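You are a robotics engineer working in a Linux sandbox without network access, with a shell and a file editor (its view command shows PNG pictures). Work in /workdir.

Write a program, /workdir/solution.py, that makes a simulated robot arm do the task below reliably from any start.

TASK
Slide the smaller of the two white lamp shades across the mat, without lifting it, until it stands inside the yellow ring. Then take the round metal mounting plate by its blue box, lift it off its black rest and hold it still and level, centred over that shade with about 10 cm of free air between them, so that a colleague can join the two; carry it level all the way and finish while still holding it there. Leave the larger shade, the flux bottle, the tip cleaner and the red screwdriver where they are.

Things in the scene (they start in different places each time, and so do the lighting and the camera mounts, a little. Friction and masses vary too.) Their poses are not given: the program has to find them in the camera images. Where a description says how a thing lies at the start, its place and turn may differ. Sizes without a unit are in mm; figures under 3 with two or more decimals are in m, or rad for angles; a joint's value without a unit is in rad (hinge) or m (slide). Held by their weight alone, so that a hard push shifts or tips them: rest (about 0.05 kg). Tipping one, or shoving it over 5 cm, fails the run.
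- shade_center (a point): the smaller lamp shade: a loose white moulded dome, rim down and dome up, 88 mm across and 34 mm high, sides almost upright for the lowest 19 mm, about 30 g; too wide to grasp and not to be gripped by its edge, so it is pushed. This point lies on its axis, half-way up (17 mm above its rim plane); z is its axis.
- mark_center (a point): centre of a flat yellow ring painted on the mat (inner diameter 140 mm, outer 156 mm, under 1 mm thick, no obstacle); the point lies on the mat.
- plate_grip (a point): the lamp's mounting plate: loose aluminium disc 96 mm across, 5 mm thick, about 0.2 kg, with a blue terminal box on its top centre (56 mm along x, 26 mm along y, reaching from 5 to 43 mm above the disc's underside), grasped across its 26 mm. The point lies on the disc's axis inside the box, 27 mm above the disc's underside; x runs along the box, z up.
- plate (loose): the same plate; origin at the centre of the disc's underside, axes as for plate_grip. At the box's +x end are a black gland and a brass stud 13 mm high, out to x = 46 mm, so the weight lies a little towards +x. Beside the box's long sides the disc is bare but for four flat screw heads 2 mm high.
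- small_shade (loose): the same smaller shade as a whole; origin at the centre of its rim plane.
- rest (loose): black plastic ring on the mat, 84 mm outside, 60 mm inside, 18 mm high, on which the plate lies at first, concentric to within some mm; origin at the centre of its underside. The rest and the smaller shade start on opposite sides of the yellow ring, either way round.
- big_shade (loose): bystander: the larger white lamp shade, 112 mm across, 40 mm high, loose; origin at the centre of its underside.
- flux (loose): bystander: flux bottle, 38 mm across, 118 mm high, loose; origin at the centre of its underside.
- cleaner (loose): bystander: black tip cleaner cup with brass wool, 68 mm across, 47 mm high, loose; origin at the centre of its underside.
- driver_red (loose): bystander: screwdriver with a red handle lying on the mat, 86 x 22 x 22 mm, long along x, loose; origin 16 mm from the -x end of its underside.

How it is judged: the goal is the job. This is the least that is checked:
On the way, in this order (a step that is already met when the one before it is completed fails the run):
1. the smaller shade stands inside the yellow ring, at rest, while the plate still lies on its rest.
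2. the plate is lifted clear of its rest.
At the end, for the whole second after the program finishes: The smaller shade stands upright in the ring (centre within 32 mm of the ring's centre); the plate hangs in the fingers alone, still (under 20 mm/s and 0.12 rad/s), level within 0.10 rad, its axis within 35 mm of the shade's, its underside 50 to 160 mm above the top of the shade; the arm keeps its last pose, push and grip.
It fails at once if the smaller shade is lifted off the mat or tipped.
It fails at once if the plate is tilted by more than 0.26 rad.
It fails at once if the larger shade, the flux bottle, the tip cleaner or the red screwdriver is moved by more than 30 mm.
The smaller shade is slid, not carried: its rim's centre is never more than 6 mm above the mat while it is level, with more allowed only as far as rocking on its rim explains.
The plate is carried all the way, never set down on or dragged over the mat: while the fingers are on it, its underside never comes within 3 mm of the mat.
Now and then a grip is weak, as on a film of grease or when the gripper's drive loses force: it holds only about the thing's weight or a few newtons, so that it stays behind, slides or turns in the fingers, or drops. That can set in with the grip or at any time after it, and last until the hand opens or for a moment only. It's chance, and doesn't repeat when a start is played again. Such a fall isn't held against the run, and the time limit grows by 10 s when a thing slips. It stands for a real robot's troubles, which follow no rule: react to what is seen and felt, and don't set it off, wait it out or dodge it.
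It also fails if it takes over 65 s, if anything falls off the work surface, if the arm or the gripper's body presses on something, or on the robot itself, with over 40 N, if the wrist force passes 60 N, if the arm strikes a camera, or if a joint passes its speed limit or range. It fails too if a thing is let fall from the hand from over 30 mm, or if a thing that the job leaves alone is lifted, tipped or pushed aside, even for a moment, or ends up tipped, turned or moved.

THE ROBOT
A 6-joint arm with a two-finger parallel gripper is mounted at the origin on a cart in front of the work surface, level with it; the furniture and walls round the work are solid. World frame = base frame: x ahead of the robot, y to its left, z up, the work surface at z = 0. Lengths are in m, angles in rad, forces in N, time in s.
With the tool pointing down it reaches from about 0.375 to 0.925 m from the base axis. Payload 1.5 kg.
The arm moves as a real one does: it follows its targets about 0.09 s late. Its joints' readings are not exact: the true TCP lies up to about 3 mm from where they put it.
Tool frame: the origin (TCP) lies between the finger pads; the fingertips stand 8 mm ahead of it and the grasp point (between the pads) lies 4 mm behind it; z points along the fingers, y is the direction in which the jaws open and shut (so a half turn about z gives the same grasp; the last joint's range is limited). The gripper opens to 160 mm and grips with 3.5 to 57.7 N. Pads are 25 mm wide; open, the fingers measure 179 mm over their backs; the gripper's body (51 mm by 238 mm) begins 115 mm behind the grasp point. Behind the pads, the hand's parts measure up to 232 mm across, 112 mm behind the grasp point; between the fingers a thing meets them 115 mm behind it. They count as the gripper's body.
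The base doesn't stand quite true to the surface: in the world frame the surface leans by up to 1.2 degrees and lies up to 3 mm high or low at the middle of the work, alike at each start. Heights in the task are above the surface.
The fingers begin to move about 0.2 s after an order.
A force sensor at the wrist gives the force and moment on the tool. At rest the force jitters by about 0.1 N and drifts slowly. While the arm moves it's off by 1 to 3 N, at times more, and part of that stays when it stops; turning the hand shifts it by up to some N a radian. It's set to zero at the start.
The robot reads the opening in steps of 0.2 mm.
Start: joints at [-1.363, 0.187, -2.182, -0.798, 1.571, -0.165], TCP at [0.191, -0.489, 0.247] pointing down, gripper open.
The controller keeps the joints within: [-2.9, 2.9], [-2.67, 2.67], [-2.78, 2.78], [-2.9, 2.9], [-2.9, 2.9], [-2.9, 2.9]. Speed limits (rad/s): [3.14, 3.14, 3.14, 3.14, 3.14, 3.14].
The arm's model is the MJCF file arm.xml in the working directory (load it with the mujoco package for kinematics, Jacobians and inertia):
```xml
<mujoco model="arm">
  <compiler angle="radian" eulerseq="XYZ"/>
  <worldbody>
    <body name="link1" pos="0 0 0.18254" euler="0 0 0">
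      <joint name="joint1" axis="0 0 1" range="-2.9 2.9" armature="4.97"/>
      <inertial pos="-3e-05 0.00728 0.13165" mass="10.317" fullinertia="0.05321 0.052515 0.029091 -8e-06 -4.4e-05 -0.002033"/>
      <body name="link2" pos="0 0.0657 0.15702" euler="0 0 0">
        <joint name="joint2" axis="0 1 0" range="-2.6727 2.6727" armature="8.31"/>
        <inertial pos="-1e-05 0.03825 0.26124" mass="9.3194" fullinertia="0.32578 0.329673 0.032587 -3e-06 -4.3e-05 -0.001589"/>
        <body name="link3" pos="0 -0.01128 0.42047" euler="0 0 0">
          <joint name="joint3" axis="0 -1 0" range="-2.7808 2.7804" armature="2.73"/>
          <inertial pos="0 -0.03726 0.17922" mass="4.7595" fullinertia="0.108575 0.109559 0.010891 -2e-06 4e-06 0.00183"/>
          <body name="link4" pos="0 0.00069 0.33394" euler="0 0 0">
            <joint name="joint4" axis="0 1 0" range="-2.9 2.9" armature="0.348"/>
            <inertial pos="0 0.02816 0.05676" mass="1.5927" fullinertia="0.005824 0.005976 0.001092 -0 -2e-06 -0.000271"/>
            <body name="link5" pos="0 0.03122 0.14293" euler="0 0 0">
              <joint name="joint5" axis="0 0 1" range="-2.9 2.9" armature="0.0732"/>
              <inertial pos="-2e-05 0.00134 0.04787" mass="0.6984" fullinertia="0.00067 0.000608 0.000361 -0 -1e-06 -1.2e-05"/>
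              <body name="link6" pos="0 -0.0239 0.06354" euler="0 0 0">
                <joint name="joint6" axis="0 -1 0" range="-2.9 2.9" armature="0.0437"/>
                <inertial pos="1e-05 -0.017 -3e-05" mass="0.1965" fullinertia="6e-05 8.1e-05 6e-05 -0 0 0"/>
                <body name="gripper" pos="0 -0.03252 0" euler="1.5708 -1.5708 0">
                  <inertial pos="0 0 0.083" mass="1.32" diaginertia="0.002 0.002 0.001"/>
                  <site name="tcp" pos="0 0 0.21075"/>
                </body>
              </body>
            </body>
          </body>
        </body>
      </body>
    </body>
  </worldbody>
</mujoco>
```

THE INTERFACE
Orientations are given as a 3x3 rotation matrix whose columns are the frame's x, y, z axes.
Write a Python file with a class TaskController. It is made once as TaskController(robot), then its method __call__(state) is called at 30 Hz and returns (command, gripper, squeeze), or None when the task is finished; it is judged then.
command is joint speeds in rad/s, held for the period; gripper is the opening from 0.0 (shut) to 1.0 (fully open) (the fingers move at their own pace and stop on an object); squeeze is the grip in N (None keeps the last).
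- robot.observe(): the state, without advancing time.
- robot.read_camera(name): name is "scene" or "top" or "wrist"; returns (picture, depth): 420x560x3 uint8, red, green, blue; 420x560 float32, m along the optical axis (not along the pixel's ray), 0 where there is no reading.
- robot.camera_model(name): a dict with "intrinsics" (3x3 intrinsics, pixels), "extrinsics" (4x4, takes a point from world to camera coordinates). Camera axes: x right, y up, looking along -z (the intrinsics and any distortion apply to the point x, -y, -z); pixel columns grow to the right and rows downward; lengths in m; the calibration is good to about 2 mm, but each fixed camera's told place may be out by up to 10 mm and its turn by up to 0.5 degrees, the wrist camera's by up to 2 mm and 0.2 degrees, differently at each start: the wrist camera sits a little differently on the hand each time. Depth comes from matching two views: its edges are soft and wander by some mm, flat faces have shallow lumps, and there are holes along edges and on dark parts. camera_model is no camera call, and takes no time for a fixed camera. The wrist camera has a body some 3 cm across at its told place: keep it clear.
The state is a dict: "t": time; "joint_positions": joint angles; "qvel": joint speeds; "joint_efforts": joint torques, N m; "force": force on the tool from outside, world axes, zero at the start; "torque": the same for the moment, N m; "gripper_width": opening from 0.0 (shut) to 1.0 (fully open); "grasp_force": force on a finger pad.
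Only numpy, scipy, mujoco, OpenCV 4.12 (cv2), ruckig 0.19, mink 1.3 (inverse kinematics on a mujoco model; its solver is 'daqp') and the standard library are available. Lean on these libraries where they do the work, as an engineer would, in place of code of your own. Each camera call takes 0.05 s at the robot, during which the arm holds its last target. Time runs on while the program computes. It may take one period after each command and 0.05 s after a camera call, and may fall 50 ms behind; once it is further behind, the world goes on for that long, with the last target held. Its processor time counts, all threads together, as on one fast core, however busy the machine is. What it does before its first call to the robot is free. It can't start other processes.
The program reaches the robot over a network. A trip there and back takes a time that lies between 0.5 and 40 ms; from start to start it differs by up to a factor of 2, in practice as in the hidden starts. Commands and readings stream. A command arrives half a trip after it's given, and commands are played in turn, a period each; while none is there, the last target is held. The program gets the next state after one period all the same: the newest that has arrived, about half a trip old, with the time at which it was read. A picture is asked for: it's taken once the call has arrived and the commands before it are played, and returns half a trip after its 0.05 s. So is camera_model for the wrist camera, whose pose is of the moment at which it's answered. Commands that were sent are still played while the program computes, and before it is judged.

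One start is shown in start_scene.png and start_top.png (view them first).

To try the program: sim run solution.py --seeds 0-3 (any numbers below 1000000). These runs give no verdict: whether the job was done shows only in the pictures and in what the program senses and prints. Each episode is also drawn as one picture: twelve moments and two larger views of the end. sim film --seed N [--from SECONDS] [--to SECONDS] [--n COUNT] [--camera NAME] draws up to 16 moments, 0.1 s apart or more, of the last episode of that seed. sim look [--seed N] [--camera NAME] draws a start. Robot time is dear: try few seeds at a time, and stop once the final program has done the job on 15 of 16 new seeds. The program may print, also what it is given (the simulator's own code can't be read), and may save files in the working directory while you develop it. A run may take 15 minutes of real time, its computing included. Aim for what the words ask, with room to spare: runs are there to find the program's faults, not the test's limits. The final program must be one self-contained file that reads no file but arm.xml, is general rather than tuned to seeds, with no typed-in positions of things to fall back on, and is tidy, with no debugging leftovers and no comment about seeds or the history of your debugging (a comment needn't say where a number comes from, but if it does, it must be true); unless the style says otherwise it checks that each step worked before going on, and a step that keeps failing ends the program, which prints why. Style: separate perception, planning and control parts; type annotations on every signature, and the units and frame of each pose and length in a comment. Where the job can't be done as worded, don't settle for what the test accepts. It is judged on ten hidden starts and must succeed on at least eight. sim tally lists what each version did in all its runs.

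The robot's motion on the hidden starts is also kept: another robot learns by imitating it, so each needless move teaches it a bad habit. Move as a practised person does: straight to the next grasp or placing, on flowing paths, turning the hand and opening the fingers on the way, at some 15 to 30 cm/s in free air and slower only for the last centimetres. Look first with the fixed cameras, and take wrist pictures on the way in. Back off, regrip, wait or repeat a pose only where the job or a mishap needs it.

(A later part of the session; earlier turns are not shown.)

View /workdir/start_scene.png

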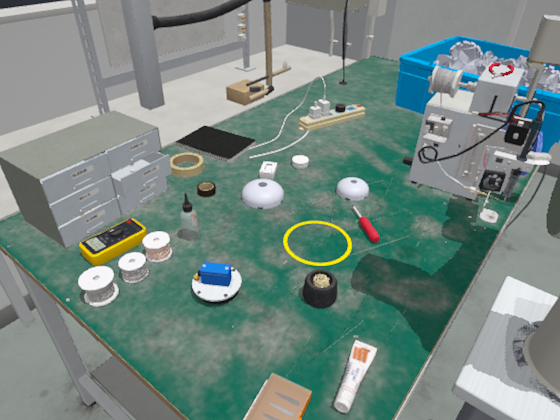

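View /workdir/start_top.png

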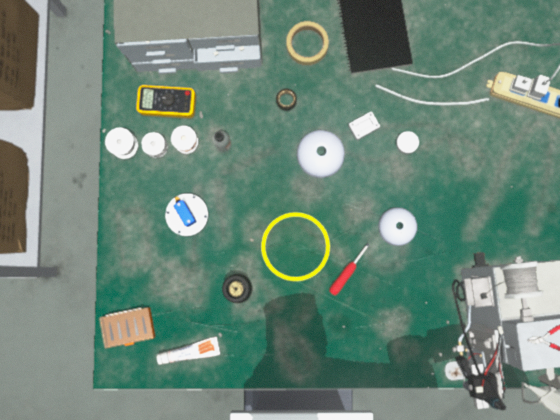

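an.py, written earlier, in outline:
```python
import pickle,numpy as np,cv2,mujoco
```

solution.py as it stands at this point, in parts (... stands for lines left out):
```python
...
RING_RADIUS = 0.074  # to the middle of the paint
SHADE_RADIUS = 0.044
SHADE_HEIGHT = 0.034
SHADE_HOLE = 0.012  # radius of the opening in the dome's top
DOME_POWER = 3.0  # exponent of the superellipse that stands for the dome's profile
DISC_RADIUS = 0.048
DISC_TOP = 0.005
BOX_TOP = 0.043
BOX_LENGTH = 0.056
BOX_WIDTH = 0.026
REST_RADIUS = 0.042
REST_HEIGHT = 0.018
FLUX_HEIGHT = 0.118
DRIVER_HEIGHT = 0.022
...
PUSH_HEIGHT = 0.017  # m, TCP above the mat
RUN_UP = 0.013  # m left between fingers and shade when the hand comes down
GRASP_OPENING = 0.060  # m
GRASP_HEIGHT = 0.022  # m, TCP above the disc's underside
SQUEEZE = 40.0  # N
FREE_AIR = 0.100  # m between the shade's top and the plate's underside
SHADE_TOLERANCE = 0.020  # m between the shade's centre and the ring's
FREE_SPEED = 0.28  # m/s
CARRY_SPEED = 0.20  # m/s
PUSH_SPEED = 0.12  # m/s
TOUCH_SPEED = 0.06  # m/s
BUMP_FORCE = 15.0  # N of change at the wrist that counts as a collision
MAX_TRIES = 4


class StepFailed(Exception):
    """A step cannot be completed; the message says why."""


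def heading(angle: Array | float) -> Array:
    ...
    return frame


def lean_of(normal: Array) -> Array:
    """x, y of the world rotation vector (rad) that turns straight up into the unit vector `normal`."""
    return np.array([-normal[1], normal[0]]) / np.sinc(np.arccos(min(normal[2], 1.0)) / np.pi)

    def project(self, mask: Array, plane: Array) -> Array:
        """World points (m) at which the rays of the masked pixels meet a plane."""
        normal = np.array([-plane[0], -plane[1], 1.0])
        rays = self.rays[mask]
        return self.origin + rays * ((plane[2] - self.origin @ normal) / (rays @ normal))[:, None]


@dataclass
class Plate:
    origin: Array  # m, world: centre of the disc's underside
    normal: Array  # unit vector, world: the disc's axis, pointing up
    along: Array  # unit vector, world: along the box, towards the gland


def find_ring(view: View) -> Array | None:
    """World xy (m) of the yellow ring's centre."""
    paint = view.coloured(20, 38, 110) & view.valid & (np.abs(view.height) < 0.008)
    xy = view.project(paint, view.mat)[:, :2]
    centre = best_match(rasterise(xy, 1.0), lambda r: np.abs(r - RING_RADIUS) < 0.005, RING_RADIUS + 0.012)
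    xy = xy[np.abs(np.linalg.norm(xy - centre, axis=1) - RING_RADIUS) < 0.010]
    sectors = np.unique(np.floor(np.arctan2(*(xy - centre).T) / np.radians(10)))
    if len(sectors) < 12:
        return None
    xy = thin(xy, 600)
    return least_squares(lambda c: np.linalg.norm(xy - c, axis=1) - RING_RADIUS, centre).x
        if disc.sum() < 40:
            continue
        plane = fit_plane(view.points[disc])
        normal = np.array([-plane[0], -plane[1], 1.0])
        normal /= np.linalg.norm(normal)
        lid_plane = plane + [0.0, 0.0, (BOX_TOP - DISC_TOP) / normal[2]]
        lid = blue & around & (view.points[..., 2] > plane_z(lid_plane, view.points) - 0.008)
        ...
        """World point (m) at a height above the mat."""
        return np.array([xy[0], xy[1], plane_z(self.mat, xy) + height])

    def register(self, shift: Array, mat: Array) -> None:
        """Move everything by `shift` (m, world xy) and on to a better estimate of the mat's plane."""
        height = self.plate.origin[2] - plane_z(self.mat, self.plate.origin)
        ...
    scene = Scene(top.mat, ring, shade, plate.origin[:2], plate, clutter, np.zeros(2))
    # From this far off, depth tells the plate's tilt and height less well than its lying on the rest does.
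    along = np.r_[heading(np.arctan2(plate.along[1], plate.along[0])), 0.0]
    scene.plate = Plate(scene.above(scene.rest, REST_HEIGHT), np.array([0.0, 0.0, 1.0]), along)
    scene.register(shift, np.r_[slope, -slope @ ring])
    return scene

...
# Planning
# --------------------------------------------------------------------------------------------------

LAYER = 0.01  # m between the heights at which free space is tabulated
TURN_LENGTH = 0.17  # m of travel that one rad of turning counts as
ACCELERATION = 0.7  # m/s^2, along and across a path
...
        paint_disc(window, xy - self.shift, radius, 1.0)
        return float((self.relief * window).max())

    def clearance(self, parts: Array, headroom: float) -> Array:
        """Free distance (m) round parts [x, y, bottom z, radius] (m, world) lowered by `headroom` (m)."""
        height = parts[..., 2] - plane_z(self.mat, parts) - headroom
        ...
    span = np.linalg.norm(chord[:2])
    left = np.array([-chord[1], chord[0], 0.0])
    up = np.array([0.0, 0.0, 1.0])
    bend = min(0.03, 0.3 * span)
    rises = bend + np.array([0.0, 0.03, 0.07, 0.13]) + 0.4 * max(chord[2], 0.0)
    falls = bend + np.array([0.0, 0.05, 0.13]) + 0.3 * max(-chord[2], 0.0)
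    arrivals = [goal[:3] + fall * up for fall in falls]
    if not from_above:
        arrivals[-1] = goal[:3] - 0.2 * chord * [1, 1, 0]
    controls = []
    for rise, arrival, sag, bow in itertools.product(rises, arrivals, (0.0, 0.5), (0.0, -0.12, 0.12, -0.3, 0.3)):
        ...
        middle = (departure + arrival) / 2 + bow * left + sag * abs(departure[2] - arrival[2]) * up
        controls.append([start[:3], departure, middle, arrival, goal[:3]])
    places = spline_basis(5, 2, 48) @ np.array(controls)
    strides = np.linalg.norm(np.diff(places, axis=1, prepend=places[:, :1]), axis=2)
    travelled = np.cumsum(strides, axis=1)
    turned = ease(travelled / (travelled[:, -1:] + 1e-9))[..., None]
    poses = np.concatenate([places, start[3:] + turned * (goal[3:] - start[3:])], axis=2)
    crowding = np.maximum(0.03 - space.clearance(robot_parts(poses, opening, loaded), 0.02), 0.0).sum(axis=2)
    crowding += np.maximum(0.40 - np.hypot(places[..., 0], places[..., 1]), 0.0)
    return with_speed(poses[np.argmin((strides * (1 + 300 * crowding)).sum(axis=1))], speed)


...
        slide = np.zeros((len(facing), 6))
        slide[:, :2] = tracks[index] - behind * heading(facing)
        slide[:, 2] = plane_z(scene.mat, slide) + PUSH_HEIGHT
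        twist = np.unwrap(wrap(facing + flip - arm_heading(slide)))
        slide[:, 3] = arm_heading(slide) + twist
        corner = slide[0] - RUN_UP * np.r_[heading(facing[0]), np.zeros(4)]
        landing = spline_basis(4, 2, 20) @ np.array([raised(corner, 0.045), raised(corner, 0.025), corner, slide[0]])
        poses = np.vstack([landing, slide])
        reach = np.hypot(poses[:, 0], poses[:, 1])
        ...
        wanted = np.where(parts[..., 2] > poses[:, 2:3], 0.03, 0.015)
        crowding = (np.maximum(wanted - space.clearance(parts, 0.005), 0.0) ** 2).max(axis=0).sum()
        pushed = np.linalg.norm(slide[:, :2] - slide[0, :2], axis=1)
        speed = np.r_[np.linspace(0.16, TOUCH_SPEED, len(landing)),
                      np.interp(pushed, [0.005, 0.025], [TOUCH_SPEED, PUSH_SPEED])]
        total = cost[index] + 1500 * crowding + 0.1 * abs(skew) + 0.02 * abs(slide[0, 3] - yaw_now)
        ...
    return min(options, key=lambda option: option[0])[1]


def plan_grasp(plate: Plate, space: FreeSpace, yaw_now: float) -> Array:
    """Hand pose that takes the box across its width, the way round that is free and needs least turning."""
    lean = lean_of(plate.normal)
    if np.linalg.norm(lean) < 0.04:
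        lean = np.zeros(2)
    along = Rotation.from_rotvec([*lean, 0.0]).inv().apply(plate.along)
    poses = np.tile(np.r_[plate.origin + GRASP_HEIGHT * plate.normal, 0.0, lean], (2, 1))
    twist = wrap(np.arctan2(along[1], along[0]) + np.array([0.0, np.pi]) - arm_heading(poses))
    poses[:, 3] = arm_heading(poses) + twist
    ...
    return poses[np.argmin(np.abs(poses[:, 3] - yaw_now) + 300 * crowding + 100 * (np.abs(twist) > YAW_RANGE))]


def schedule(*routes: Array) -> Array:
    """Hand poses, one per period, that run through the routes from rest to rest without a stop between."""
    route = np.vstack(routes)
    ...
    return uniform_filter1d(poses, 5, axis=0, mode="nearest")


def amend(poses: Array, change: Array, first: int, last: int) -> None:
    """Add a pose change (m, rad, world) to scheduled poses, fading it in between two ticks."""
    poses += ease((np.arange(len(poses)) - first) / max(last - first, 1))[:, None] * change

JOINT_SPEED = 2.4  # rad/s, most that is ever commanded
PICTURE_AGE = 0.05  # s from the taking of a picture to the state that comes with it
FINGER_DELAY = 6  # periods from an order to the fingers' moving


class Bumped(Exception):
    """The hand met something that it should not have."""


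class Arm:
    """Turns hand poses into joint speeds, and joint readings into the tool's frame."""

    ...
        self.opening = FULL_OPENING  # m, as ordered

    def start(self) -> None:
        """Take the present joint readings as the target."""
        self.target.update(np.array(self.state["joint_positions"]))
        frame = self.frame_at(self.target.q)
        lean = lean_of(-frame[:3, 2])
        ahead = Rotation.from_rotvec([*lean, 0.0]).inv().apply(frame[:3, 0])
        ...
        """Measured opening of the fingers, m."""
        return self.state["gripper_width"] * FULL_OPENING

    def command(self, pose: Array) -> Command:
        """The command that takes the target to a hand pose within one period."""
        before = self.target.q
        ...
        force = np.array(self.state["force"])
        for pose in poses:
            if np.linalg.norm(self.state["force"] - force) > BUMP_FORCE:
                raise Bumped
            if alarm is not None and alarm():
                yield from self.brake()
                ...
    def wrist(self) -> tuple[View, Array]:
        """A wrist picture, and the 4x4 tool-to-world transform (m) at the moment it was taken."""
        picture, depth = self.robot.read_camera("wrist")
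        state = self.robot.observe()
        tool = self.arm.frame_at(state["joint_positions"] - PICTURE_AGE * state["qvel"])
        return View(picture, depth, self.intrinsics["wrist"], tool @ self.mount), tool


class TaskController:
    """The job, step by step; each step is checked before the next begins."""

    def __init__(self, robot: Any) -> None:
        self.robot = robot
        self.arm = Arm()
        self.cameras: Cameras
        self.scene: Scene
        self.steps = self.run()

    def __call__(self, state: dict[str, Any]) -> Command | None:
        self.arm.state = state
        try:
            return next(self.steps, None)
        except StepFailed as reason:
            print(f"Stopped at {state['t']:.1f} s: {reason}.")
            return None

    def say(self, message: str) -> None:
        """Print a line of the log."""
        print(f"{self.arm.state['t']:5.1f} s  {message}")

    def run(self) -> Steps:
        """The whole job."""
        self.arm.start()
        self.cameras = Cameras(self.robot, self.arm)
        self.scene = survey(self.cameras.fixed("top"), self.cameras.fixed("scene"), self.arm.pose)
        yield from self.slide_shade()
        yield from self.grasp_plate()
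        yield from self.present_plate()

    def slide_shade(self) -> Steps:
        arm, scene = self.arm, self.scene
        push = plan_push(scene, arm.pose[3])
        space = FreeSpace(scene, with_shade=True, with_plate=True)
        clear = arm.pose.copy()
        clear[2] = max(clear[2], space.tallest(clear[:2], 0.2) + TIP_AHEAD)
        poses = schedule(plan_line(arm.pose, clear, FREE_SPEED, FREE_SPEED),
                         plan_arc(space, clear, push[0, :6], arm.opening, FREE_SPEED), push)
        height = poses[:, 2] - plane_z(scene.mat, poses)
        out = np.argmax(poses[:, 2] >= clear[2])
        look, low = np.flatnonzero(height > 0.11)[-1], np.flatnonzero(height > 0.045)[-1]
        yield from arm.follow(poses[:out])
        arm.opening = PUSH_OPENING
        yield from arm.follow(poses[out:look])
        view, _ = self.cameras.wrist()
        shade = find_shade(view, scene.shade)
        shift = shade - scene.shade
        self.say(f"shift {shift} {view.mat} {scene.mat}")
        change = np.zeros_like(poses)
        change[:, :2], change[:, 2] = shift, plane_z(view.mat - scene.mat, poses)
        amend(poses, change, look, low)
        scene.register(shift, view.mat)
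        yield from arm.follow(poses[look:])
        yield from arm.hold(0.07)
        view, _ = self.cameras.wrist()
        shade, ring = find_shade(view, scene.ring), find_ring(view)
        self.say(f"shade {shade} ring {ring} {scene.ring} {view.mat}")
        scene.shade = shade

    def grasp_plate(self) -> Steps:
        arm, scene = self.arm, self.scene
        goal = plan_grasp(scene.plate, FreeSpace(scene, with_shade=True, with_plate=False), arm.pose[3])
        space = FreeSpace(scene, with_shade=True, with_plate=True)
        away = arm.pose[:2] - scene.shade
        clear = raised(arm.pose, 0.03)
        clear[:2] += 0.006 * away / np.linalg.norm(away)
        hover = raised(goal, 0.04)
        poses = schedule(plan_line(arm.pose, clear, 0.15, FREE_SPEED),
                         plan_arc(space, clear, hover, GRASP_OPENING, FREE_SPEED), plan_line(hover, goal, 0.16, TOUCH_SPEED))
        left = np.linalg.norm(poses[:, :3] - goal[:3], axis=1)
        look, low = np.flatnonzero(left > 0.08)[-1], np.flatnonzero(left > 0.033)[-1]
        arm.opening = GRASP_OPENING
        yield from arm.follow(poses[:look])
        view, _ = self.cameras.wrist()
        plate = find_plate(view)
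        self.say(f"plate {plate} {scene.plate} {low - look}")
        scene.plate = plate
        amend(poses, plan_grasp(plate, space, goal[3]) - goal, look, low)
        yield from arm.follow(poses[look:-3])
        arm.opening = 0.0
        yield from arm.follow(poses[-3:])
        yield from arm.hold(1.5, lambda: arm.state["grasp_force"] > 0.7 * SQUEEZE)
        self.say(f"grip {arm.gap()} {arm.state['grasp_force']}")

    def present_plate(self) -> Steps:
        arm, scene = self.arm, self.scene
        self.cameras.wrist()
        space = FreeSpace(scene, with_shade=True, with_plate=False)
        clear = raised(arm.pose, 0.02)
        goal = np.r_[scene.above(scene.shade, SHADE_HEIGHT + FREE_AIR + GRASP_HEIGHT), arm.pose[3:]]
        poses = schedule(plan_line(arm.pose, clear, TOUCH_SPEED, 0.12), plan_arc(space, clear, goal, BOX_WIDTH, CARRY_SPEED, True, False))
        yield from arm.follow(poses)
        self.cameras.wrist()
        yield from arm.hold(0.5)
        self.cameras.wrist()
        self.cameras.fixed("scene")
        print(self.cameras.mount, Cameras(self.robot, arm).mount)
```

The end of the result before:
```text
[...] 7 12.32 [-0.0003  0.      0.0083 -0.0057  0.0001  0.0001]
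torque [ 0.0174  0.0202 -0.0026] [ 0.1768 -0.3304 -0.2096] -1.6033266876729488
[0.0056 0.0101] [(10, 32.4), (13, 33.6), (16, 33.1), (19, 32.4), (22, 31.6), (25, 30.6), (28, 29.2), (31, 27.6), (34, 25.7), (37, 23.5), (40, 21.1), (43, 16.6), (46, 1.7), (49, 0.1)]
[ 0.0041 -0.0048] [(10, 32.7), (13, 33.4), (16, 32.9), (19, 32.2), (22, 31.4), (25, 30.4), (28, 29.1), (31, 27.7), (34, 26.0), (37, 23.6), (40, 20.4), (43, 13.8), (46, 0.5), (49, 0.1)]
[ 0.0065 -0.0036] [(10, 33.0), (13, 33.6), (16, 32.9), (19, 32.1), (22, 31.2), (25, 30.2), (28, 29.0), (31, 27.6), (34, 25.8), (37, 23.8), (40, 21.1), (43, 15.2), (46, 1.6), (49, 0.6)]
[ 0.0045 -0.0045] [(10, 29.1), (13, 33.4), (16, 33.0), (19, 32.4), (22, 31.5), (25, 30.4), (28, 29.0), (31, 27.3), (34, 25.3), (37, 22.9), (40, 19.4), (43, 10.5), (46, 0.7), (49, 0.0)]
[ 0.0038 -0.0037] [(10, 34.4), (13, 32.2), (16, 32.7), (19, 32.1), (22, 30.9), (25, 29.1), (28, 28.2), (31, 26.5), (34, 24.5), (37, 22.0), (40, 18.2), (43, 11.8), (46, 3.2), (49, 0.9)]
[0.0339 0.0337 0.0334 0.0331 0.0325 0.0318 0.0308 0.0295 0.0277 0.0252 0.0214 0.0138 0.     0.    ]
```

```bash
cd /workdir; python - <<'E'
s=open('solution.py').read()
def rep(a,b):
    global s
    assert s.count(a)==1,a
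    s=s.replace(a,b)
rep("DOME_POWER = 3.0","DOME_POWER = 2.7")
rep("SHADE_HOLE = 0.012","SHADE_HOLE = 0.009")
rep("BOX_WIDTH = 0.026\n","BOX_WIDTH = 0.026\nBALANCE = 0.002  # rough offset of the plate's weight towards its gland\n")
rep("GRASP_HEIGHT = 0.022","GRASP_HEIGHT = 0.020")
rep("PUSH_SPEED = 0.12  # m/s\n","PUSH_SPEED = 0.12  # m/s\nLOOK_SPEED = 0.12  # m/s where a wrist picture is taken on the way\n")
rep("MAX_TRIES = 4","MAX_TRIES = 5")
rep('''def lean_of(''','''def normal_of(plane: Array) -> Array:
    """Upward unit normal (world) of the plane z = a x + b y + c, given as [a, b, c]."""
    normal = np.array([-plane[0], -plane[1], 1.0])
    return normal / np.linalg.norm(normal)


def lean_of(''')
rep('''        normal = np.array([-plane[0], -plane[1], 1.0])
        normal /= np.linalg.norm(normal)
''','''        normal = normal_of(plane)
''')
rep('''class Plate:
    origin: Array  # m, world: centre of the disc's underside
    normal: Array  # unit vector, world: the disc's axis, pointing up
    along: Array  # unit vector, world: along the box, towards the gland
''','''class Plate:
    """Where the plate is: in the world frame, or in the tool frame where it is called `held`."""
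    origin: Array  # m, centre of the disc's underside
    normal: Array  # unit vector along the disc's axis, towards the box
    along: Array  # unit vector along the box, towards the gland

    def moved(self, transform: Array) -> Plate:
        """The plate after a 4x4 transform (m)."""
        turn = transform[:3, :3]
        return Plate(turn @ self.origin + transform[:3, 3], turn @ self.normal, turn @ self.along)

    def stays_with(self, other: Plate, slide: float, tilt: float) -> bool:
        """Whether another sighting differs by less than `slide` (m, along z) and `tilt` (rad)."""
        return abs(self.origin[2] - other.origin[2]) < slide and np.linalg.norm(self.normal - other.normal) < tilt
''')
rep('''    def register(self''','''    def shade_in_ring(self) -> bool:
        """Whether the shade was last seen well inside the ring."""
        return np.linalg.norm(self.shade - self.ring) < SHADE_TOLERANCE

    def plate_on_rest(self) -> bool:
        """Whether the plate was last seen lying on its rest."""
        return np.linalg.norm(self.plate.origin - self.above(self.rest, REST_HEIGHT)) < 0.03

    def register(self''')
rep("np.array([0.0, 0.0, 1.0]), along)\n","normal_of(slope), along)\n")
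rep("LAYER = 0.01 ","LAYER = 0.008 ")
rep("def clearance(self, parts: Array, headroom: float)","def clearance(self, parts: Array, headroom: Array | float)")
rep('''    bend = min(0.03, 0.3 * span)
    rises = bend + np.array([0.0, 0.03, 0.07, 0.13]) + 0.4 * max(chord[2], 0.0)
''','''    bend = min(0.035, 0.15 * span)
    rises = bend + np.array([0.0, 0.025, 0.06, 0.12]) + 0.4 * max(chord[2], 0.0)
''')
rep("goal[:3] - 0.2 * chord * [1, 1, 0]","goal[:3] - chord * [0.25, 0.25, 0.0]")
rep('''    strides = np.linalg.norm(np.diff(places, axis=1, prepend=places[:, :1]), axis=2)
''','''    moves = np.diff(places, axis=1, prepend=places[:, :1])
    strides = np.linalg.norm(moves, axis=2) + 1e-9
    bending = (np.diff((moves / strides[..., None])[:, 1:], axis=1) ** 2).sum(axis=2) / strides[:, 2:]
''')
rep("(travelled[:, -1:] + 1e-9)","travelled[:, -1:]")
rep('''    crowding = np.maximum(0.03 - space.clearance(robot_parts(poses, opening, loaded), 0.02), 0.0).sum(axis=2)
''','''    # The ends lie close to things on purpose, so the margins (m) grow with the distance from them.
    inland = np.minimum(travelled, travelled[:, -1:] - travelled)[..., None]
    clearance = space.clearance(robot_parts(poses, opening, loaded), np.minimum(0.3 * inland, 0.02))
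    crowding = np.maximum(np.clip(0.4 * inland, 0.012, 0.03) - clearance, 0.0).sum(axis=2)
''')
rep('''    return with_speed(poses[np.argmin((strides * (1 + 300 * crowding)).sum(axis=1))], speed)''',
'''    cost = (strides * (1 + 300 * crowding)).sum(axis=1) + 2e-4 * bending.sum(axis=1)
    return with_speed(poses[cost.argmin()], speed)''')
rep('''        twist = np.unwrap(''','''        slide[:, 4:] = lean_of(normal_of(scene.mat))
        twist = np.unwrap(''')
rep("raised(corner, 0.045), raised(corner, 0.025)","raised(corner, 0.055), raised(corner, 0.028)")
rep("np.linspace(0.16, TOUCH_SPEED","np.linspace(LOOK_SPEED, TOUCH_SPEED")
rep("def plan_grasp(plate: Plate, space: FreeSpace,","def plan_grasp(scene: Scene, space: FreeSpace,")
rep('''    lean = lean_of(plate.normal)
    if np.linalg.norm(lean) < 0.04:
        lean = np.zeros(2)
''','''    plate, level = scene.plate, normal_of(scene.mat)
    lean = lean_of(level if np.linalg.norm(plate.normal - level) < 0.05 else plate.normal)
''')
rep("GRASP_HEIGHT * plate.normal, 0.0","GRASP_HEIGHT * plate.normal + BALANCE * plate.along, 0.0")
rep('''def schedule(''','''def plan_holding(scene: Scene, held: Plate, origin: Array, yaw: float) -> Array:
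    """Hand pose that holds the plate level, the centre of its underside at `origin` (m, world)."""
    pose = np.array([0.0, 0.0, 0.0, yaw, 0.0, 0.0])
    pose[4:] = lean_of(normal_of(scene.mat)) - lean_of(held.moved(tool_frame(pose)).normal)
    pose[:3] = origin - held.moved(tool_frame(pose)).origin
    return pose


def plan_leaving(scene: Scene, space: FreeSpace, pose: Array, radius: float) -> Array:
    """Hand pose above the given one with the fingertips as high as all within `radius` (m), backed off the shade."""
    clear = raised(pose, max(scene.above(pose, space.tallest(pose[:2], radius) + TIP_AHEAD)[2] - pose[2], 0.0))
    away = pose[:3] - scene.above(scene.shade, PUSH_HEIGHT)
    if np.linalg.norm(away) < SHADE_RADIUS + 2 * PAD_HALF_WIDTH:
        clear[:2] += 0.005 * away[:2] / np.linalg.norm(away)
    return clear


def schedule(''')
rep('''def amend(''','''def tick_at(poses: Array, pose: Array) -> int:
    """Index of the scheduled pose whose TCP is nearest to that of the given pose."""
    return int(np.linalg.norm(poses[:, :3] - pose[:3], axis=1).argmin())


def amend(''')
rep("FINGER_DELAY = 6  # periods from an order to the fingers' moving\n","FINGER_LEAD = 3  # periods before arrival at which the fingers, slow to respond, are told to close\nSTART_JOINTS = np.array([-1.363, 0.187, -2.182, -0.798, 1.571, -0.165])  # rad, the robot's stated start\n")
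rep('''        """Take the present joint readings as the target."""
        self.target.update(np.array(self.state["joint_positions"]))
''','''        """Begin at the robot's own first target, the stated start, from which its readings differ a little."""
        joints = np.array(self.state["joint_positions"])
        self.target.update(START_JOINTS if np.abs(joints - START_JOINTS).max() < 0.015 else joints)
''')
rep('''    def command(self''','''    def has_box(self) -> bool:
        """Whether the fingers stand as far apart as the box is wide."""
        return abs(self.gap() - BOX_WIDTH) < 0.005

    def grips_firmly(self) -> bool:
        """Whether the fingers are on the box with most of the ordered force."""
        return self.has_box() and self.state["grasp_force"] > 0.6 * SQUEEZE

    def command(self''')
rep('''                raise Bumped
''','''                yield self.command(self.pose - 4 * self.stride)
                raise Bumped
''')
s=s[:s.index('class TaskController')]+'''class TaskController:
    """The job, step by step; each step is checked before the next begins."""

    def __init__(self, robot: Any) -> None:
        self.robot = robot
        self.arm = Arm()
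        self.cameras: Cameras
        self.scene: Scene
        self.held: Plate  # tool frame: the plate as last seen in the fingers
        self.steps = self.run()

    def __call__(self, state: dict[str, Any]) -> Command | None:
        self.arm.state = state
        try:
            return next(self.steps, None)
        except StepFailed as reason:
            self.say(f"Giving up: {reason}.")
            return None

    def say(self, message: str) -> None:
        """Print what has happened, and when."""
        print(f"{self.arm.state['t']:4.1f} s  {message}")

    def run(self) -> Steps:
        """The whole job; after a mishap it looks again and goes on from how things then stand."""
        arm = self.arm
        arm.start()
        self.cameras = Cameras(self.robot, arm)
        self.scene = survey(self.cameras.fixed("top"), self.cameras.fixed("scene"), arm.pose)
        for _ in range(MAX_TRIES):
            try:
                yield from self.attempt()
                return
            except Mishap as mishap:
                trouble = str(mishap)
            self.say(f"Mishap: {trouble}.")
            try:
                if arm.has_box():
                    yield from self.put_back()
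                yield from self.look_again()
            except Mishap as mishap:
                raise StepFailed(f"while recovering, {mishap}") from None
        raise StepFailed(f"{MAX_TRIES} tries failed; in the last, {trouble}")

    def attempt(self) -> Steps:
        """Do what remains of the job. A fallen plate is picked up before the shade is pushed again."""
        if not self.scene.shade_in_ring() and self.scene.plate_on_rest():
            yield from self.slide_shade()
        yield from self.grasp_plate()
        yield from self.carry_plate()
        yield from self.check_hold()

    def slide_shade(self) -> Steps:
        """Come down behind the shade, correcting by a wrist picture on the way, and push it into the ring."""
        arm, scene = self.arm, self.scene
        push = plan_push(scene, arm.pose[3])
        space = FreeSpace(scene, with_shade=True, with_plate=True)
        clear = plan_leaving(scene, space, arm.pose, 1.25 * arm.opening)
        poses = schedule(plan_line(arm.pose, clear, FREE_SPEED, FREE_SPEED),
                         plan_arc(space, clear, push[0, :6], arm.opening, FREE_SPEED), push)
        out, look = tick_at(poses, clear), tick_at(poses, push[0])
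        yield from arm.follow(poses[:out])
        arm.opening = PUSH_OPENING
        yield from arm.follow(poses[out:look])

        view, _ = self.cameras.wrist()
        shade = find_shade(view, scene.shade)
        if shade is None:
            raise Mishap("the shade is not where it was seen")
        change = np.zeros_like(poses)
        change[:, :2], change[:, 2] = shade - scene.shade, plane_z(view.mat - scene.mat, poses)
        amend(poses, change, look - 1, look + 10)
        scene.register(shade - scene.shade, view.mat)
        yield from arm.follow(poses[look:])

        view, _ = self.cameras.wrist()
        shade, ring = find_shade(view, scene.ring), find_ring(view)
        if ring is not None:
            scene.register(ring - scene.ring, view.mat)
        if shade is not None:
            scene.shade = shade
        if shade is None or not scene.shade_in_ring():
            raise Mishap("the shade did not arrive in the ring")
        self.say(f"The shade stands {1000 * np.linalg.norm(shade - scene.ring):.0f} mm from the ring's centre.")

    def grasp_plate(self) -> Steps:
        """Go to the box, correcting by a wrist picture on the way down, and close the fingers on it."""
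        arm, scene = self.arm, self.scene
        space = FreeSpace(scene, with_shade=True, with_plate=True)
        goal = plan_grasp(scene, space, arm.pose[3])
        arm.opening = GRASP_OPENING
        if np.linalg.norm((goal - arm.pose)[:2]) < 0.010 and np.linalg.norm((goal - arm.pose)[3:]) < 0.25:
            poses = schedule(plan_line(arm.pose, goal, CARRY_SPEED, TOUCH_SPEED))
        else:
            clear, hover = plan_leaving(scene, space, arm.pose, 0.05), raised(goal, 0.042)
            poses = schedule(plan_line(arm.pose, clear, FREE_SPEED, FREE_SPEED),
                             plan_arc(space, clear, hover, GRASP_OPENING, FREE_SPEED),
                             plan_line(hover, goal, LOOK_SPEED, TOUCH_SPEED))
            look = np.flatnonzero(poses[:, 2] >= hover[2] - 0.001)[-1]
            yield from arm.follow(poses[:look])
            plate = find_plate(self.cameras.wrist()[0])
            if plate is None or np.linalg.norm(plate.origin - scene.plate.origin) > 0.02:
                raise Mishap("the plate is not where it was seen")
            scene.plate, poses = plate, poses[look:]
            amend(poses, plan_grasp(scene, space, goal[3]) - goal, -1, 9)
        yield from arm.follow(poses[:-FINGER_LEAD])
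        arm.opening = 0.0
        yield from arm.follow(poses[-FINGER_LEAD:])

        yield from arm.hold(0.17)
        held = self.plate_in_hand()
        yield from arm.hold(0.8, until=arm.grips_firmly)
        if held is None or not arm.grips_firmly():
            yield from self.release()
            raise Mishap("the fingers did not close firmly on the box")
        held.origin[1] = 0.0  # the closing jaws centre the box
        self.held = held

    def carry_plate(self) -> Steps:
        """Lift the plate, see that it comes along, and carry it level to its place over the shade."""
        arm, scene, grasped = self.arm, self.scene, self.held
        if not scene.shade_in_ring():
            raise Mishap("the shade has been knocked out of the ring")
        goal = plan_holding(scene, grasped, scene.above(scene.shade, SHADE_HEIGHT + FREE_AIR), arm.pose[3])
        clear = raised(arm.pose, 0.02)
        space = FreeSpace(scene, with_shade=True, with_plate=False)
        poses = schedule(plan_line(arm.pose, clear, TOUCH_SPEED, 1.3 * TOUCH_SPEED),
                         plan_arc(space, clear, goal, BOX_WIDTH, CARRY_SPEED, loaded=True, from_above=False))
        # Just off the rest a regrip costs little, so less sliding (m) is put up with there.
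        for leg, slide in zip(np.split(poses, [tick_at(poses, clear)]), (0.003, 0.010)):
            if not (yield from arm.follow(leg, alarm=lambda: not arm.grips_firmly())):
                raise Mishap("the grip went weak" if arm.has_box() else "the plate slipped out of the fingers")
            self.check_grip(grasped, slide, 0.05)

    def check_hold(self) -> Steps:
        """See that the plate hangs still and level over the shade, and that the shade is still in the ring."""
        arm, scene = self.arm, self.scene
        self.sight_shade(self.cameras.fixed("scene"))
        if not scene.shade_in_ring():
            raise Mishap("the shade has left the ring")
        yield from arm.hold(0.2, until=lambda: not arm.grips_firmly())
        self.check_grip(self.held, 0.001, 0.02)
        plate = self.held.moved(arm.frame_at(arm.state["joint_positions"]))
        aside = np.linalg.norm(plate.origin[:2] - scene.shade)
        air = plate.origin[2] - scene.above(scene.shade, SHADE_HEIGHT)[2]
        tilt = np.linalg.norm(plate.normal - normal_of(scene.mat))
        outcome = f"{1000 * air:.0f} mm over the shade, {1000 * aside:.0f} mm off its axis, tilted {tilt:.3f} rad"
        if aside > 0.025 or abs(air - FREE_AIR) > 0.02 or tilt > 0.07:
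            raise Mishap(f"the plate hangs {outcome}")
        self.say(f"Done: the plate hangs {outcome}.")

    def plate_in_hand(self) -> Plate | None:
        """The plate in the tool frame, if a wrist picture shows it at the fingers."""
        view, tool = self.cameras.wrist()
        plate = find_plate(view)
        if plate is None or np.linalg.norm(plate.origin - tool[:3, 3]) > BOX_TOP + 2 * TIP_AHEAD:
            return None
        return plate.moved(np.linalg.inv(tool))

    def check_grip(self, before: Plate, slide: float, tilt: float) -> None:
        """See that the plate has slid (m) and turned (rad) in the fingers less than the limits since `before`."""
        held = self.plate_in_hand()
        if held is None:
            raise Mishap("the plate is not seen in the fingers")
        self.held = held
        if not held.stays_with(before, slide, tilt):
            raise Mishap("the plate has slid or turned in the fingers")
        if not self.arm.grips_firmly():
            raise Mishap("the grip went weak")

    def put_back(self) -> Steps:
        """Lay the plate on its rest, going down until the rest bears it; ends early if the plate is lost."""
        arm, scene = self.arm, self.scene
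        seat = scene.above(scene.rest, REST_HEIGHT)
        hover = raised(plan_holding(scene, self.held, seat, arm.pose[3]), 0.03)
        if np.linalg.norm((hover - arm.pose)[:2]) > 0.015:
            space = FreeSpace(scene, with_shade=True, with_plate=False)
            clear = raised(arm.pose, max(hover[2] - arm.pose[2], 0.0))
            poses = schedule(plan_line(arm.pose, clear, TOUCH_SPEED, CARRY_SPEED),
                             plan_arc(space, clear, hover, BOX_WIDTH, CARRY_SPEED, loaded=True))
            if not (yield from arm.follow(poses, alarm=lambda: not arm.has_box())):
                return
        self.held = self.plate_in_hand() or self.held
        goal = raised(plan_holding(scene, self.held, seat, arm.pose[3]), 0.0005)
        load = arm.state["force"][2]
        yield from arm.follow(schedule(plan_line(arm.pose, goal, LOOK_SPEED, TOUCH_SPEED / 2)),
                              alarm=lambda: not arm.has_box() or arm.state["force"][2] > load + 6.0)

    def release(self) -> Steps:
        """Open the fingers enough for a new grasp."""
        arm = self.arm
        arm.opening = GRASP_OPENING
        yield from arm.hold(1.0, until=lambda: arm.gap() > GRASP_OPENING - 0.005)

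    def look_again(self) -> Steps:
        """Find the plate and the shade anew, raising the hand out of the way only if no camera sees them."""
        arm, scene = self.arm, self.scene
        yield from self.release()
        plate_seen = shade_seen = False
        for rise in (0.0, 0.08, 0.08):
            yield from arm.follow(schedule(plan_line(arm.pose, raised(arm.pose, rise), FREE_SPEED, FREE_SPEED)))
            for name in ("wrist", "top", "scene"):
                view = self.cameras.wrist()[0] if name == "wrist" else self.cameras.fixed(name)
                plate_seen = plate_seen or self.sight_plate(view)
                shade_seen = shade_seen or self.sight_shade(view)
                covered = np.linalg.norm(scene.plate.origin[:2] - scene.shade) < DISC_RADIUS
                if plate_seen and (shade_seen or covered):
                    return
        raise StepFailed(f"the {'shade' if plate_seen else 'plate'} is not to be seen the right way up")

    def shift_of(self, view: View) -> Array:
        """World xy (m) to add to what a view shows so that its ring lies on the known one."""
        ring = find_ring(view)
        if ring is None or np.linalg.norm(self.scene.ring - ring) > 0.04:
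            return np.zeros(2)
        return self.scene.ring - ring

    def sight_shade(self, view: View) -> bool:
        """Update the shade's place if the view shows it."""
        shift = self.shift_of(view)
        for guess in (self.scene.shade - shift, None):
            shade = find_shade(view, guess)
            if shade is not None:
                self.scene.shade = shade + shift
                return True
        return False

    def sight_plate(self, view: View) -> bool:
        """Update the plate's place if the view shows it."""
        plate = find_plate(view)
        if plate is not None:
            height = plate.origin[2] - plane_z(view.mat, plate.origin)
            plate.origin = self.scene.above(plate.origin[:2] + self.shift_of(view), height)
            self.scene.plate = plate
        return plate is not None
'''
rep('''class Bumped(Exception):
    """The hand met something that it should not have."""


''','')
rep("raise Bumped",'raise Mishap("the hand bumped into something")')
rep('''class StepFailed(Exception):
    """A step cannot be completed; the message says why."""
''','''class Mishap(Exception):
    """A step went wrong in a way that another try may mend; the message says how."""


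class StepFailed(Exception):
    """The job cannot be completed; the message says why."""
''')
rep("        state = self.robot.observe()\n","        state = self.arm.state = self.robot.observe()\n")
open('solution.py','w').write(s)
E
cat > mc.py <<'E'
import pickle,copy,time,numpy as np
from solution import *
np.set_printoptions(precision=3,suppress=True,linewidth=170)
arm=Arm();rng=np.random.default_rng(0);R=[]
for f in range(8):
    d=pickle.load(open(f'data/s{f}.pkl','rb'));arm.state=d['state'];arm.start();p0=arm.pose.copy()
    V=[View(d[c][0],d[c][1],d[c][2]['intrinsics'],np.linalg.inv(d[c][2]['extrinsics'])) for c in('top','scene')]
    s0=survey(*V,p0);n=0
    # false positives for the shade when it is hidden
    for v in V:
        v.pale&=~v.near(s0.shade,.07)
        fp=[find_shade(v,g) for g in (None,s0.rest,np.array([.75,-.05]),np.array([.76,.33]),np.array([.76,.41]),np.array([.77,.26]))]
        if any(x is not None for x in fp):print('FP',f,fp)
    dt=cv2.distanceTransform((s0.clutter==0).astype('uint8'),2,5)*CELL
    while n<30:
        sc=copy.deepcopy(s0);sg=rng.choice([-1,1])
        sc.ring=np.array([rng.uniform(.5,.59),rng.uniform(0,.1)])
        sc.shade=np.array([rng.uniform(.44,.68),.05+sg*rng.uniform(.1,.3)]);sc.rest=np.array([rng.uniform(.45,.68),.05-sg*rng.uniform(.1,.31)])
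        if min(dt[to_cells(x-sc.clutter_shift)] for x in(sc.ring,sc.shade,sc.rest))<.06 or np.linalg.norm(sc.rest-sc.ring)<.1 or np.linalg.norm(sc.shade-sc.ring)<.06:continue
        n+=1;sc.plate=Plate(sc.above(sc.rest,.018),normal_of(sc.mat),np.r_[heading(rng.uniform(-3,3)),0])
        arm.start()
        try:push=plan_push(sc,p0[3])
        except StepFailed as e:print(e,sc.shade,sc.ring);continue
        sp=FreeSpace(sc,True,True);cl=plan_leaving(sc,sp,p0,.2);a1=plan_arc(sp,cl,push[0,:6],.16,.28)
        c1=sp.clearance(robot_parts(a1[:,:6],.048),0).min();c2=FreeSpace(sc,False,True).clearance(robot_parts(push[:,:6],.048),0).min(0)
        P=[schedule(plan_line(p0,cl,.28,.28),a1,push)];p=push[-1,:6];sh=sc.shade;sc.shade=sc.ring
        sp=FreeSpace(sc,True,True);g=plan_grasp(sc,sp,p[3]);cl=plan_leaving(sc,sp,p,.05);h=raised(g,.042);a2=plan_arc(sp,cl,h,.06,.28)
        c3=sp.clearance(robot_parts(a2[5:,:6],.06),0).min();P.append(schedule(plan_line(p,cl,.28,.28),a2,plan_line(h,g,.12,.06)))
        held=sc.plate.moved(np.linalg.inv(tool_frame(g)));sp=FreeSpace(sc,True,False);e=plan_holding(sc,held,sc.above(sc.ring,.134),g[3]);cl=raised(g,.02)
        a3=plan_arc(sp,cl,e,.026,.2,True,False);c4=sp.clearance(robot_parts(a3[:,:6],.026,True),0).min();P.append(schedule(plan_line(g,cl,.06,.08),a3))
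        P=np.vstack(P);v=q=0
        for x in P:v=max(v,abs(arm.command(x)[0]).max());q=max(q,abs(arm.target.q[2]))
        r=[c1,c2[:2].min(),c2[2:].min(),c3,c4,a1[:,2].max(),a2[:,2].max(),a3[:,2].max(),len(P)/30,v,q];R.append(r)
        if min(r[:5])<.01:print(f,sh,sc.ring,sc.rest,np.array(r))
print(np.percentile(R,[0,10,50,90,100],axis=0).clip(-9,99))
E
python mc.py
```

```text
FP 0 [None, array([ 0.608, -0.184]), None, None, None, None]
FP 0 [None, None, array([ 0.733, -0.049]), None, None, None]
0 [0.444 0.313] [0.524 0.004] [ 0.66  -0.177] [ 0.132  0.003  0.253  0.141  0.055  0.378  0.107  0.155 13.367  0.842  2.311]
0 [ 0.523 -0.136] [0.576 0.007] [0.672 0.268] [ 0.064  0.031  0.036  0.035  0.007  0.378  0.163  0.154 10.4    1.012  2.261]
0 [0.679 0.306] [0.534 0.033] [ 0.562 -0.139] [ 0.119  0.009  0.135  0.101  0.086  0.374  0.108  0.155 12.433  1.456  2.296]
0 [ 0.469 -0.237] [0.538 0.059] [0.607 0.323] [-0.001  0.01  -0.014  0.064  0.061  0.498  0.11   0.155 12.2    0.938  2.289]
0 [ 0.443 -0.193] [0.52  0.056] [0.615 0.286] [-0.002  0.03  -0.002  0.048  0.047  0.438  0.11   0.155 12.     1.389  2.482]
FP 1 [array([ 0.663, -0.177]), array([ 0.664, -0.178]), None, None, None, None]
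FP 1 [array([ 0.678, -0.186]), array([ 0.677, -0.186]), array([ 0.743, -0.053]), None, None, None]
1 [ 0.46  -0.225] [0.539 0.084] [0.667 0.205] [-0.028 -0.005 -0.015  0.057  0.046  0.434  0.102  0.154 12.3    1.641  2.388]
1 [ 0.504 -0.222] [0.521 0.065] [0.512 0.291] [ 0.012  0.009  0.003  0.146  0.042  0.494  0.111  0.154 12.933  1.635  2.263]
1 [ 0.46  -0.166] [0.56  0.066] [0.619 0.317] [ 0.04  -0.009  0.035  0.111  0.066  0.374  0.109  0.153 11.633  1.166  2.451]
1 [0.553 0.314] [0.534 0.049] [ 0.49  -0.229] [ 0.088  0.041  0.264  0.     0.     0.371  0.109  0.154 12.667  1.275  2.32 ]
1 [0.536 0.344] [0.501 0.029] [ 0.466 -0.214] [ 0.088  0.015  0.261 -0.018 -0.018  0.371  0.11   0.154 13.1    1.605  2.395]
1 [ 0.443 -0.194] [0.539 0.084] [0.542 0.255] [ 0.014 -0.009  0.015  0.135  0.042  0.494  0.108  0.154 11.833  1.279  2.442]
1 [ 0.448 -0.247] [0.558 0.02 ] [0.638 0.176] [-0.036 -0.002 -0.036  0.069  0.059  0.364  0.106  0.153 11.567  1.143  2.485]
1 [ 0.46  -0.182] [0.588 0.036] [0.615 0.228] [ 0.012 -0.013  0.009  0.079  0.088  0.374  0.109  0.153 11.633  1.31   2.567]
1 [0.47  0.332] [0.519 0.013] [ 0.543 -0.222] [ 0.088  0.015  0.255  0.012  0.01   0.374  0.109  0.154 13.667  1.446  2.289]
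FP 2 [None, array([ 0.6  , -0.083]), None, None, None, None]
FP 2 [array([ 0.746, -0.03 ]), array([ 0.587, -0.072]), array([ 0.745, -0.032]), None, None, None]
2 [ 0.573 -0.087] [0.506 0.004] [0.467 0.343] [ 0.097  0.007  0.112  0.196  0.051  0.374  0.112  0.154 11.533  1.466  2.34 ]
2 [ 0.497 -0.224] [0.569 0.002] [0.531 0.346] [ 0.007  0.021  0.005  0.164  0.114  0.494  0.111  0.153 12.367  0.938  2.242]
2 [ 0.452 -0.104] [0.558 0.075] [0.535 0.328] [ 0.077  0.007  0.056  0.179  0.109  0.374  0.111  0.154 11.533  1.223  2.477]
FP 3 [None, array([ 0.638, -0.155]), None, None, None, None]
3 [ 0.449 -0.213] [0.571 0.097] [0.527 0.29 ] [ 0.     0.022  0.002  0.122  0.113  0.5    0.108  0.152 12.333  1.06   2.413]
3 [ 0.485 -0.229] [0.527 0.091] [0.485 0.212] [ 0.005  0.021  0.002  0.141  0.028  0.5    0.103  0.153 11.533  1.005  2.311]
FP 4 [None, array([ 0.571, -0.25 ]), None, None, None, None]
FP 4 [array([0.856, 0.33 ]), None, array([ 0.758, -0.055]), None, None, None]
4 [ 0.458 -0.245] [0.537 0.026] [0.582 0.221] [-0.036  0.005 -0.036  0.159  0.1    0.368  0.11   0.155 11.8    1.089  2.451]
4 [0.578 0.172] [0.58  0.092] [ 0.51  -0.216] [ 0.092  0.099  0.228  0.001  0.001  0.375  0.111  0.154 10.933  1.198  2.372]
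4 [ 0.48  -0.217] [0.536 0.069] [0.525 0.25 ] [ 0.009  0.009  0.009  0.18   0.046  0.498  0.111  0.155 12.567  1.663  2.332]
4 [ 0.441 -0.202] [0.573 0.068] [0.594 0.349] [-0.004 -0.013 -0.008  0.147  0.095  0.378  0.109  0.154 12.7    1.33   2.582]
4 [ 0.515 -0.066] [0.502 0.038] [0.63 0.27] [ 0.095  0.007  0.125  0.125  0.063  0.378  0.109  0.156 10.767  1.124  2.347]
4 [ 0.501 -0.218] [0.509 0.018] [0.501 0.324] [ 0.01   0.009  0.016  0.211  0.074  0.498  0.111  0.155 12.9    1.192  2.31 ]
4 [ 0.468 -0.238] [0.588 0.075] [0.644 0.243] [-0.036  0.015 -0.036  0.115  0.046  0.368  0.107  0.154 12.067  1.09   2.446]
4 [ 0.467 -0.248] [0.52  0.071] [0.455 0.358] [-0.018 -0.007 -0.021  0.223  0.077  0.464  0.112  0.155 13.033  0.945  2.307]
5 [0.619 0.249] [0.518 0.042] [ 0.533 -0.237] [ 0.113  0.037  0.192  0.002  0.001  0.377  0.111  0.18  12.467  1.4    2.317]
5 [0.526 0.334] [0.558 0.02 ] [ 0.483 -0.228] [ 0.112  0.024  0.266 -0.015 -0.015  0.377  0.112  0.154 13.1    1.356  2.431]
FP 6 [None, array([0.482, 0.311]), None, None, None, None]
6 [ 0.447 -0.225] [0.533 0.088] [0.555 0.306] [-0.02   0.013 -0.022  0.147  0.107  0.498  0.109  0.154 13.     1.635  2.424]
6 [0.573 0.303] [0.501 0.042] [ 0.528 -0.246] [ 0.093  0.017  0.252 -0.005 -0.005  0.375  0.111  0.179 13.333  1.494  2.329]
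FP 7 [None, array([ 0.607, -0.095]), None, None, None, None]
FP 7 [None, array([ 0.599, -0.087]), None, None, None, None]
7 [ 0.447 -0.227] [0.547 0.03 ] [0.516 0.255] [-0.002  0.013 -0.006  0.175  0.098  0.499  0.111  0.154 11.6    1.253  2.345]
7 [ 0.459 -0.241] [0.563 0.019] [0.492 0.216] [-0.008  0.007 -0.018  0.184  0.061  0.499  0.111  0.154 11.6    0.941  2.323]
7 [ 0.508 -0.237] [0.539 0.049] [0.496 0.314] [ 0.001  0.037  0.001  0.174  0.134  0.499  0.111  0.154 12.567  1.556  2.257]
7 [ 0.675 -0.2  ] [0.532 0.076] [0.66  0.268] [ 0.036  0.003  0.087  0.066  0.04   0.375  0.109  0.154 12.567  0.904  2.32 ]
7 [ 0.475 -0.218] [0.542 0.094] [0.631 0.175] [ 0.016  0.009  0.007  0.085  0.034  0.499  0.103  0.154 11.367  1.598  2.348]
7 [0.474 0.336] [0.545 0.075] [ 0.465 -0.214] [ 0.132  0.037  0.281  0.006  0.006  0.376  0.111  0.179 12.8    1.138  2.394]
7 [ 0.47  -0.243] [0.587 0.007] [0.669 0.22 ] [-0.008  0.01  -0.022  0.033  0.026  0.499  0.108  0.153 11.567  0.938  2.271]
[[-0.036 -0.013 -0.036 -0.018 -0.018  0.364  0.099  0.152  9.133  0.838  2.181]
 [ 0.016  0.012  0.021  0.042  0.022  0.371  0.104  0.153 10.097  0.868  2.19 ]
 [ 0.079  0.03   0.139  0.105  0.058  0.377  0.109  0.154 11.633  1.035  2.304]
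 [ 0.113  0.074  0.262  0.166  0.103  0.435  0.111  0.155 12.803  1.588  2.389]
 [ 0.149  0.111  0.298  0.232  0.156  0.501  0.163  0.18  14.233  1.727  2.582]]
```

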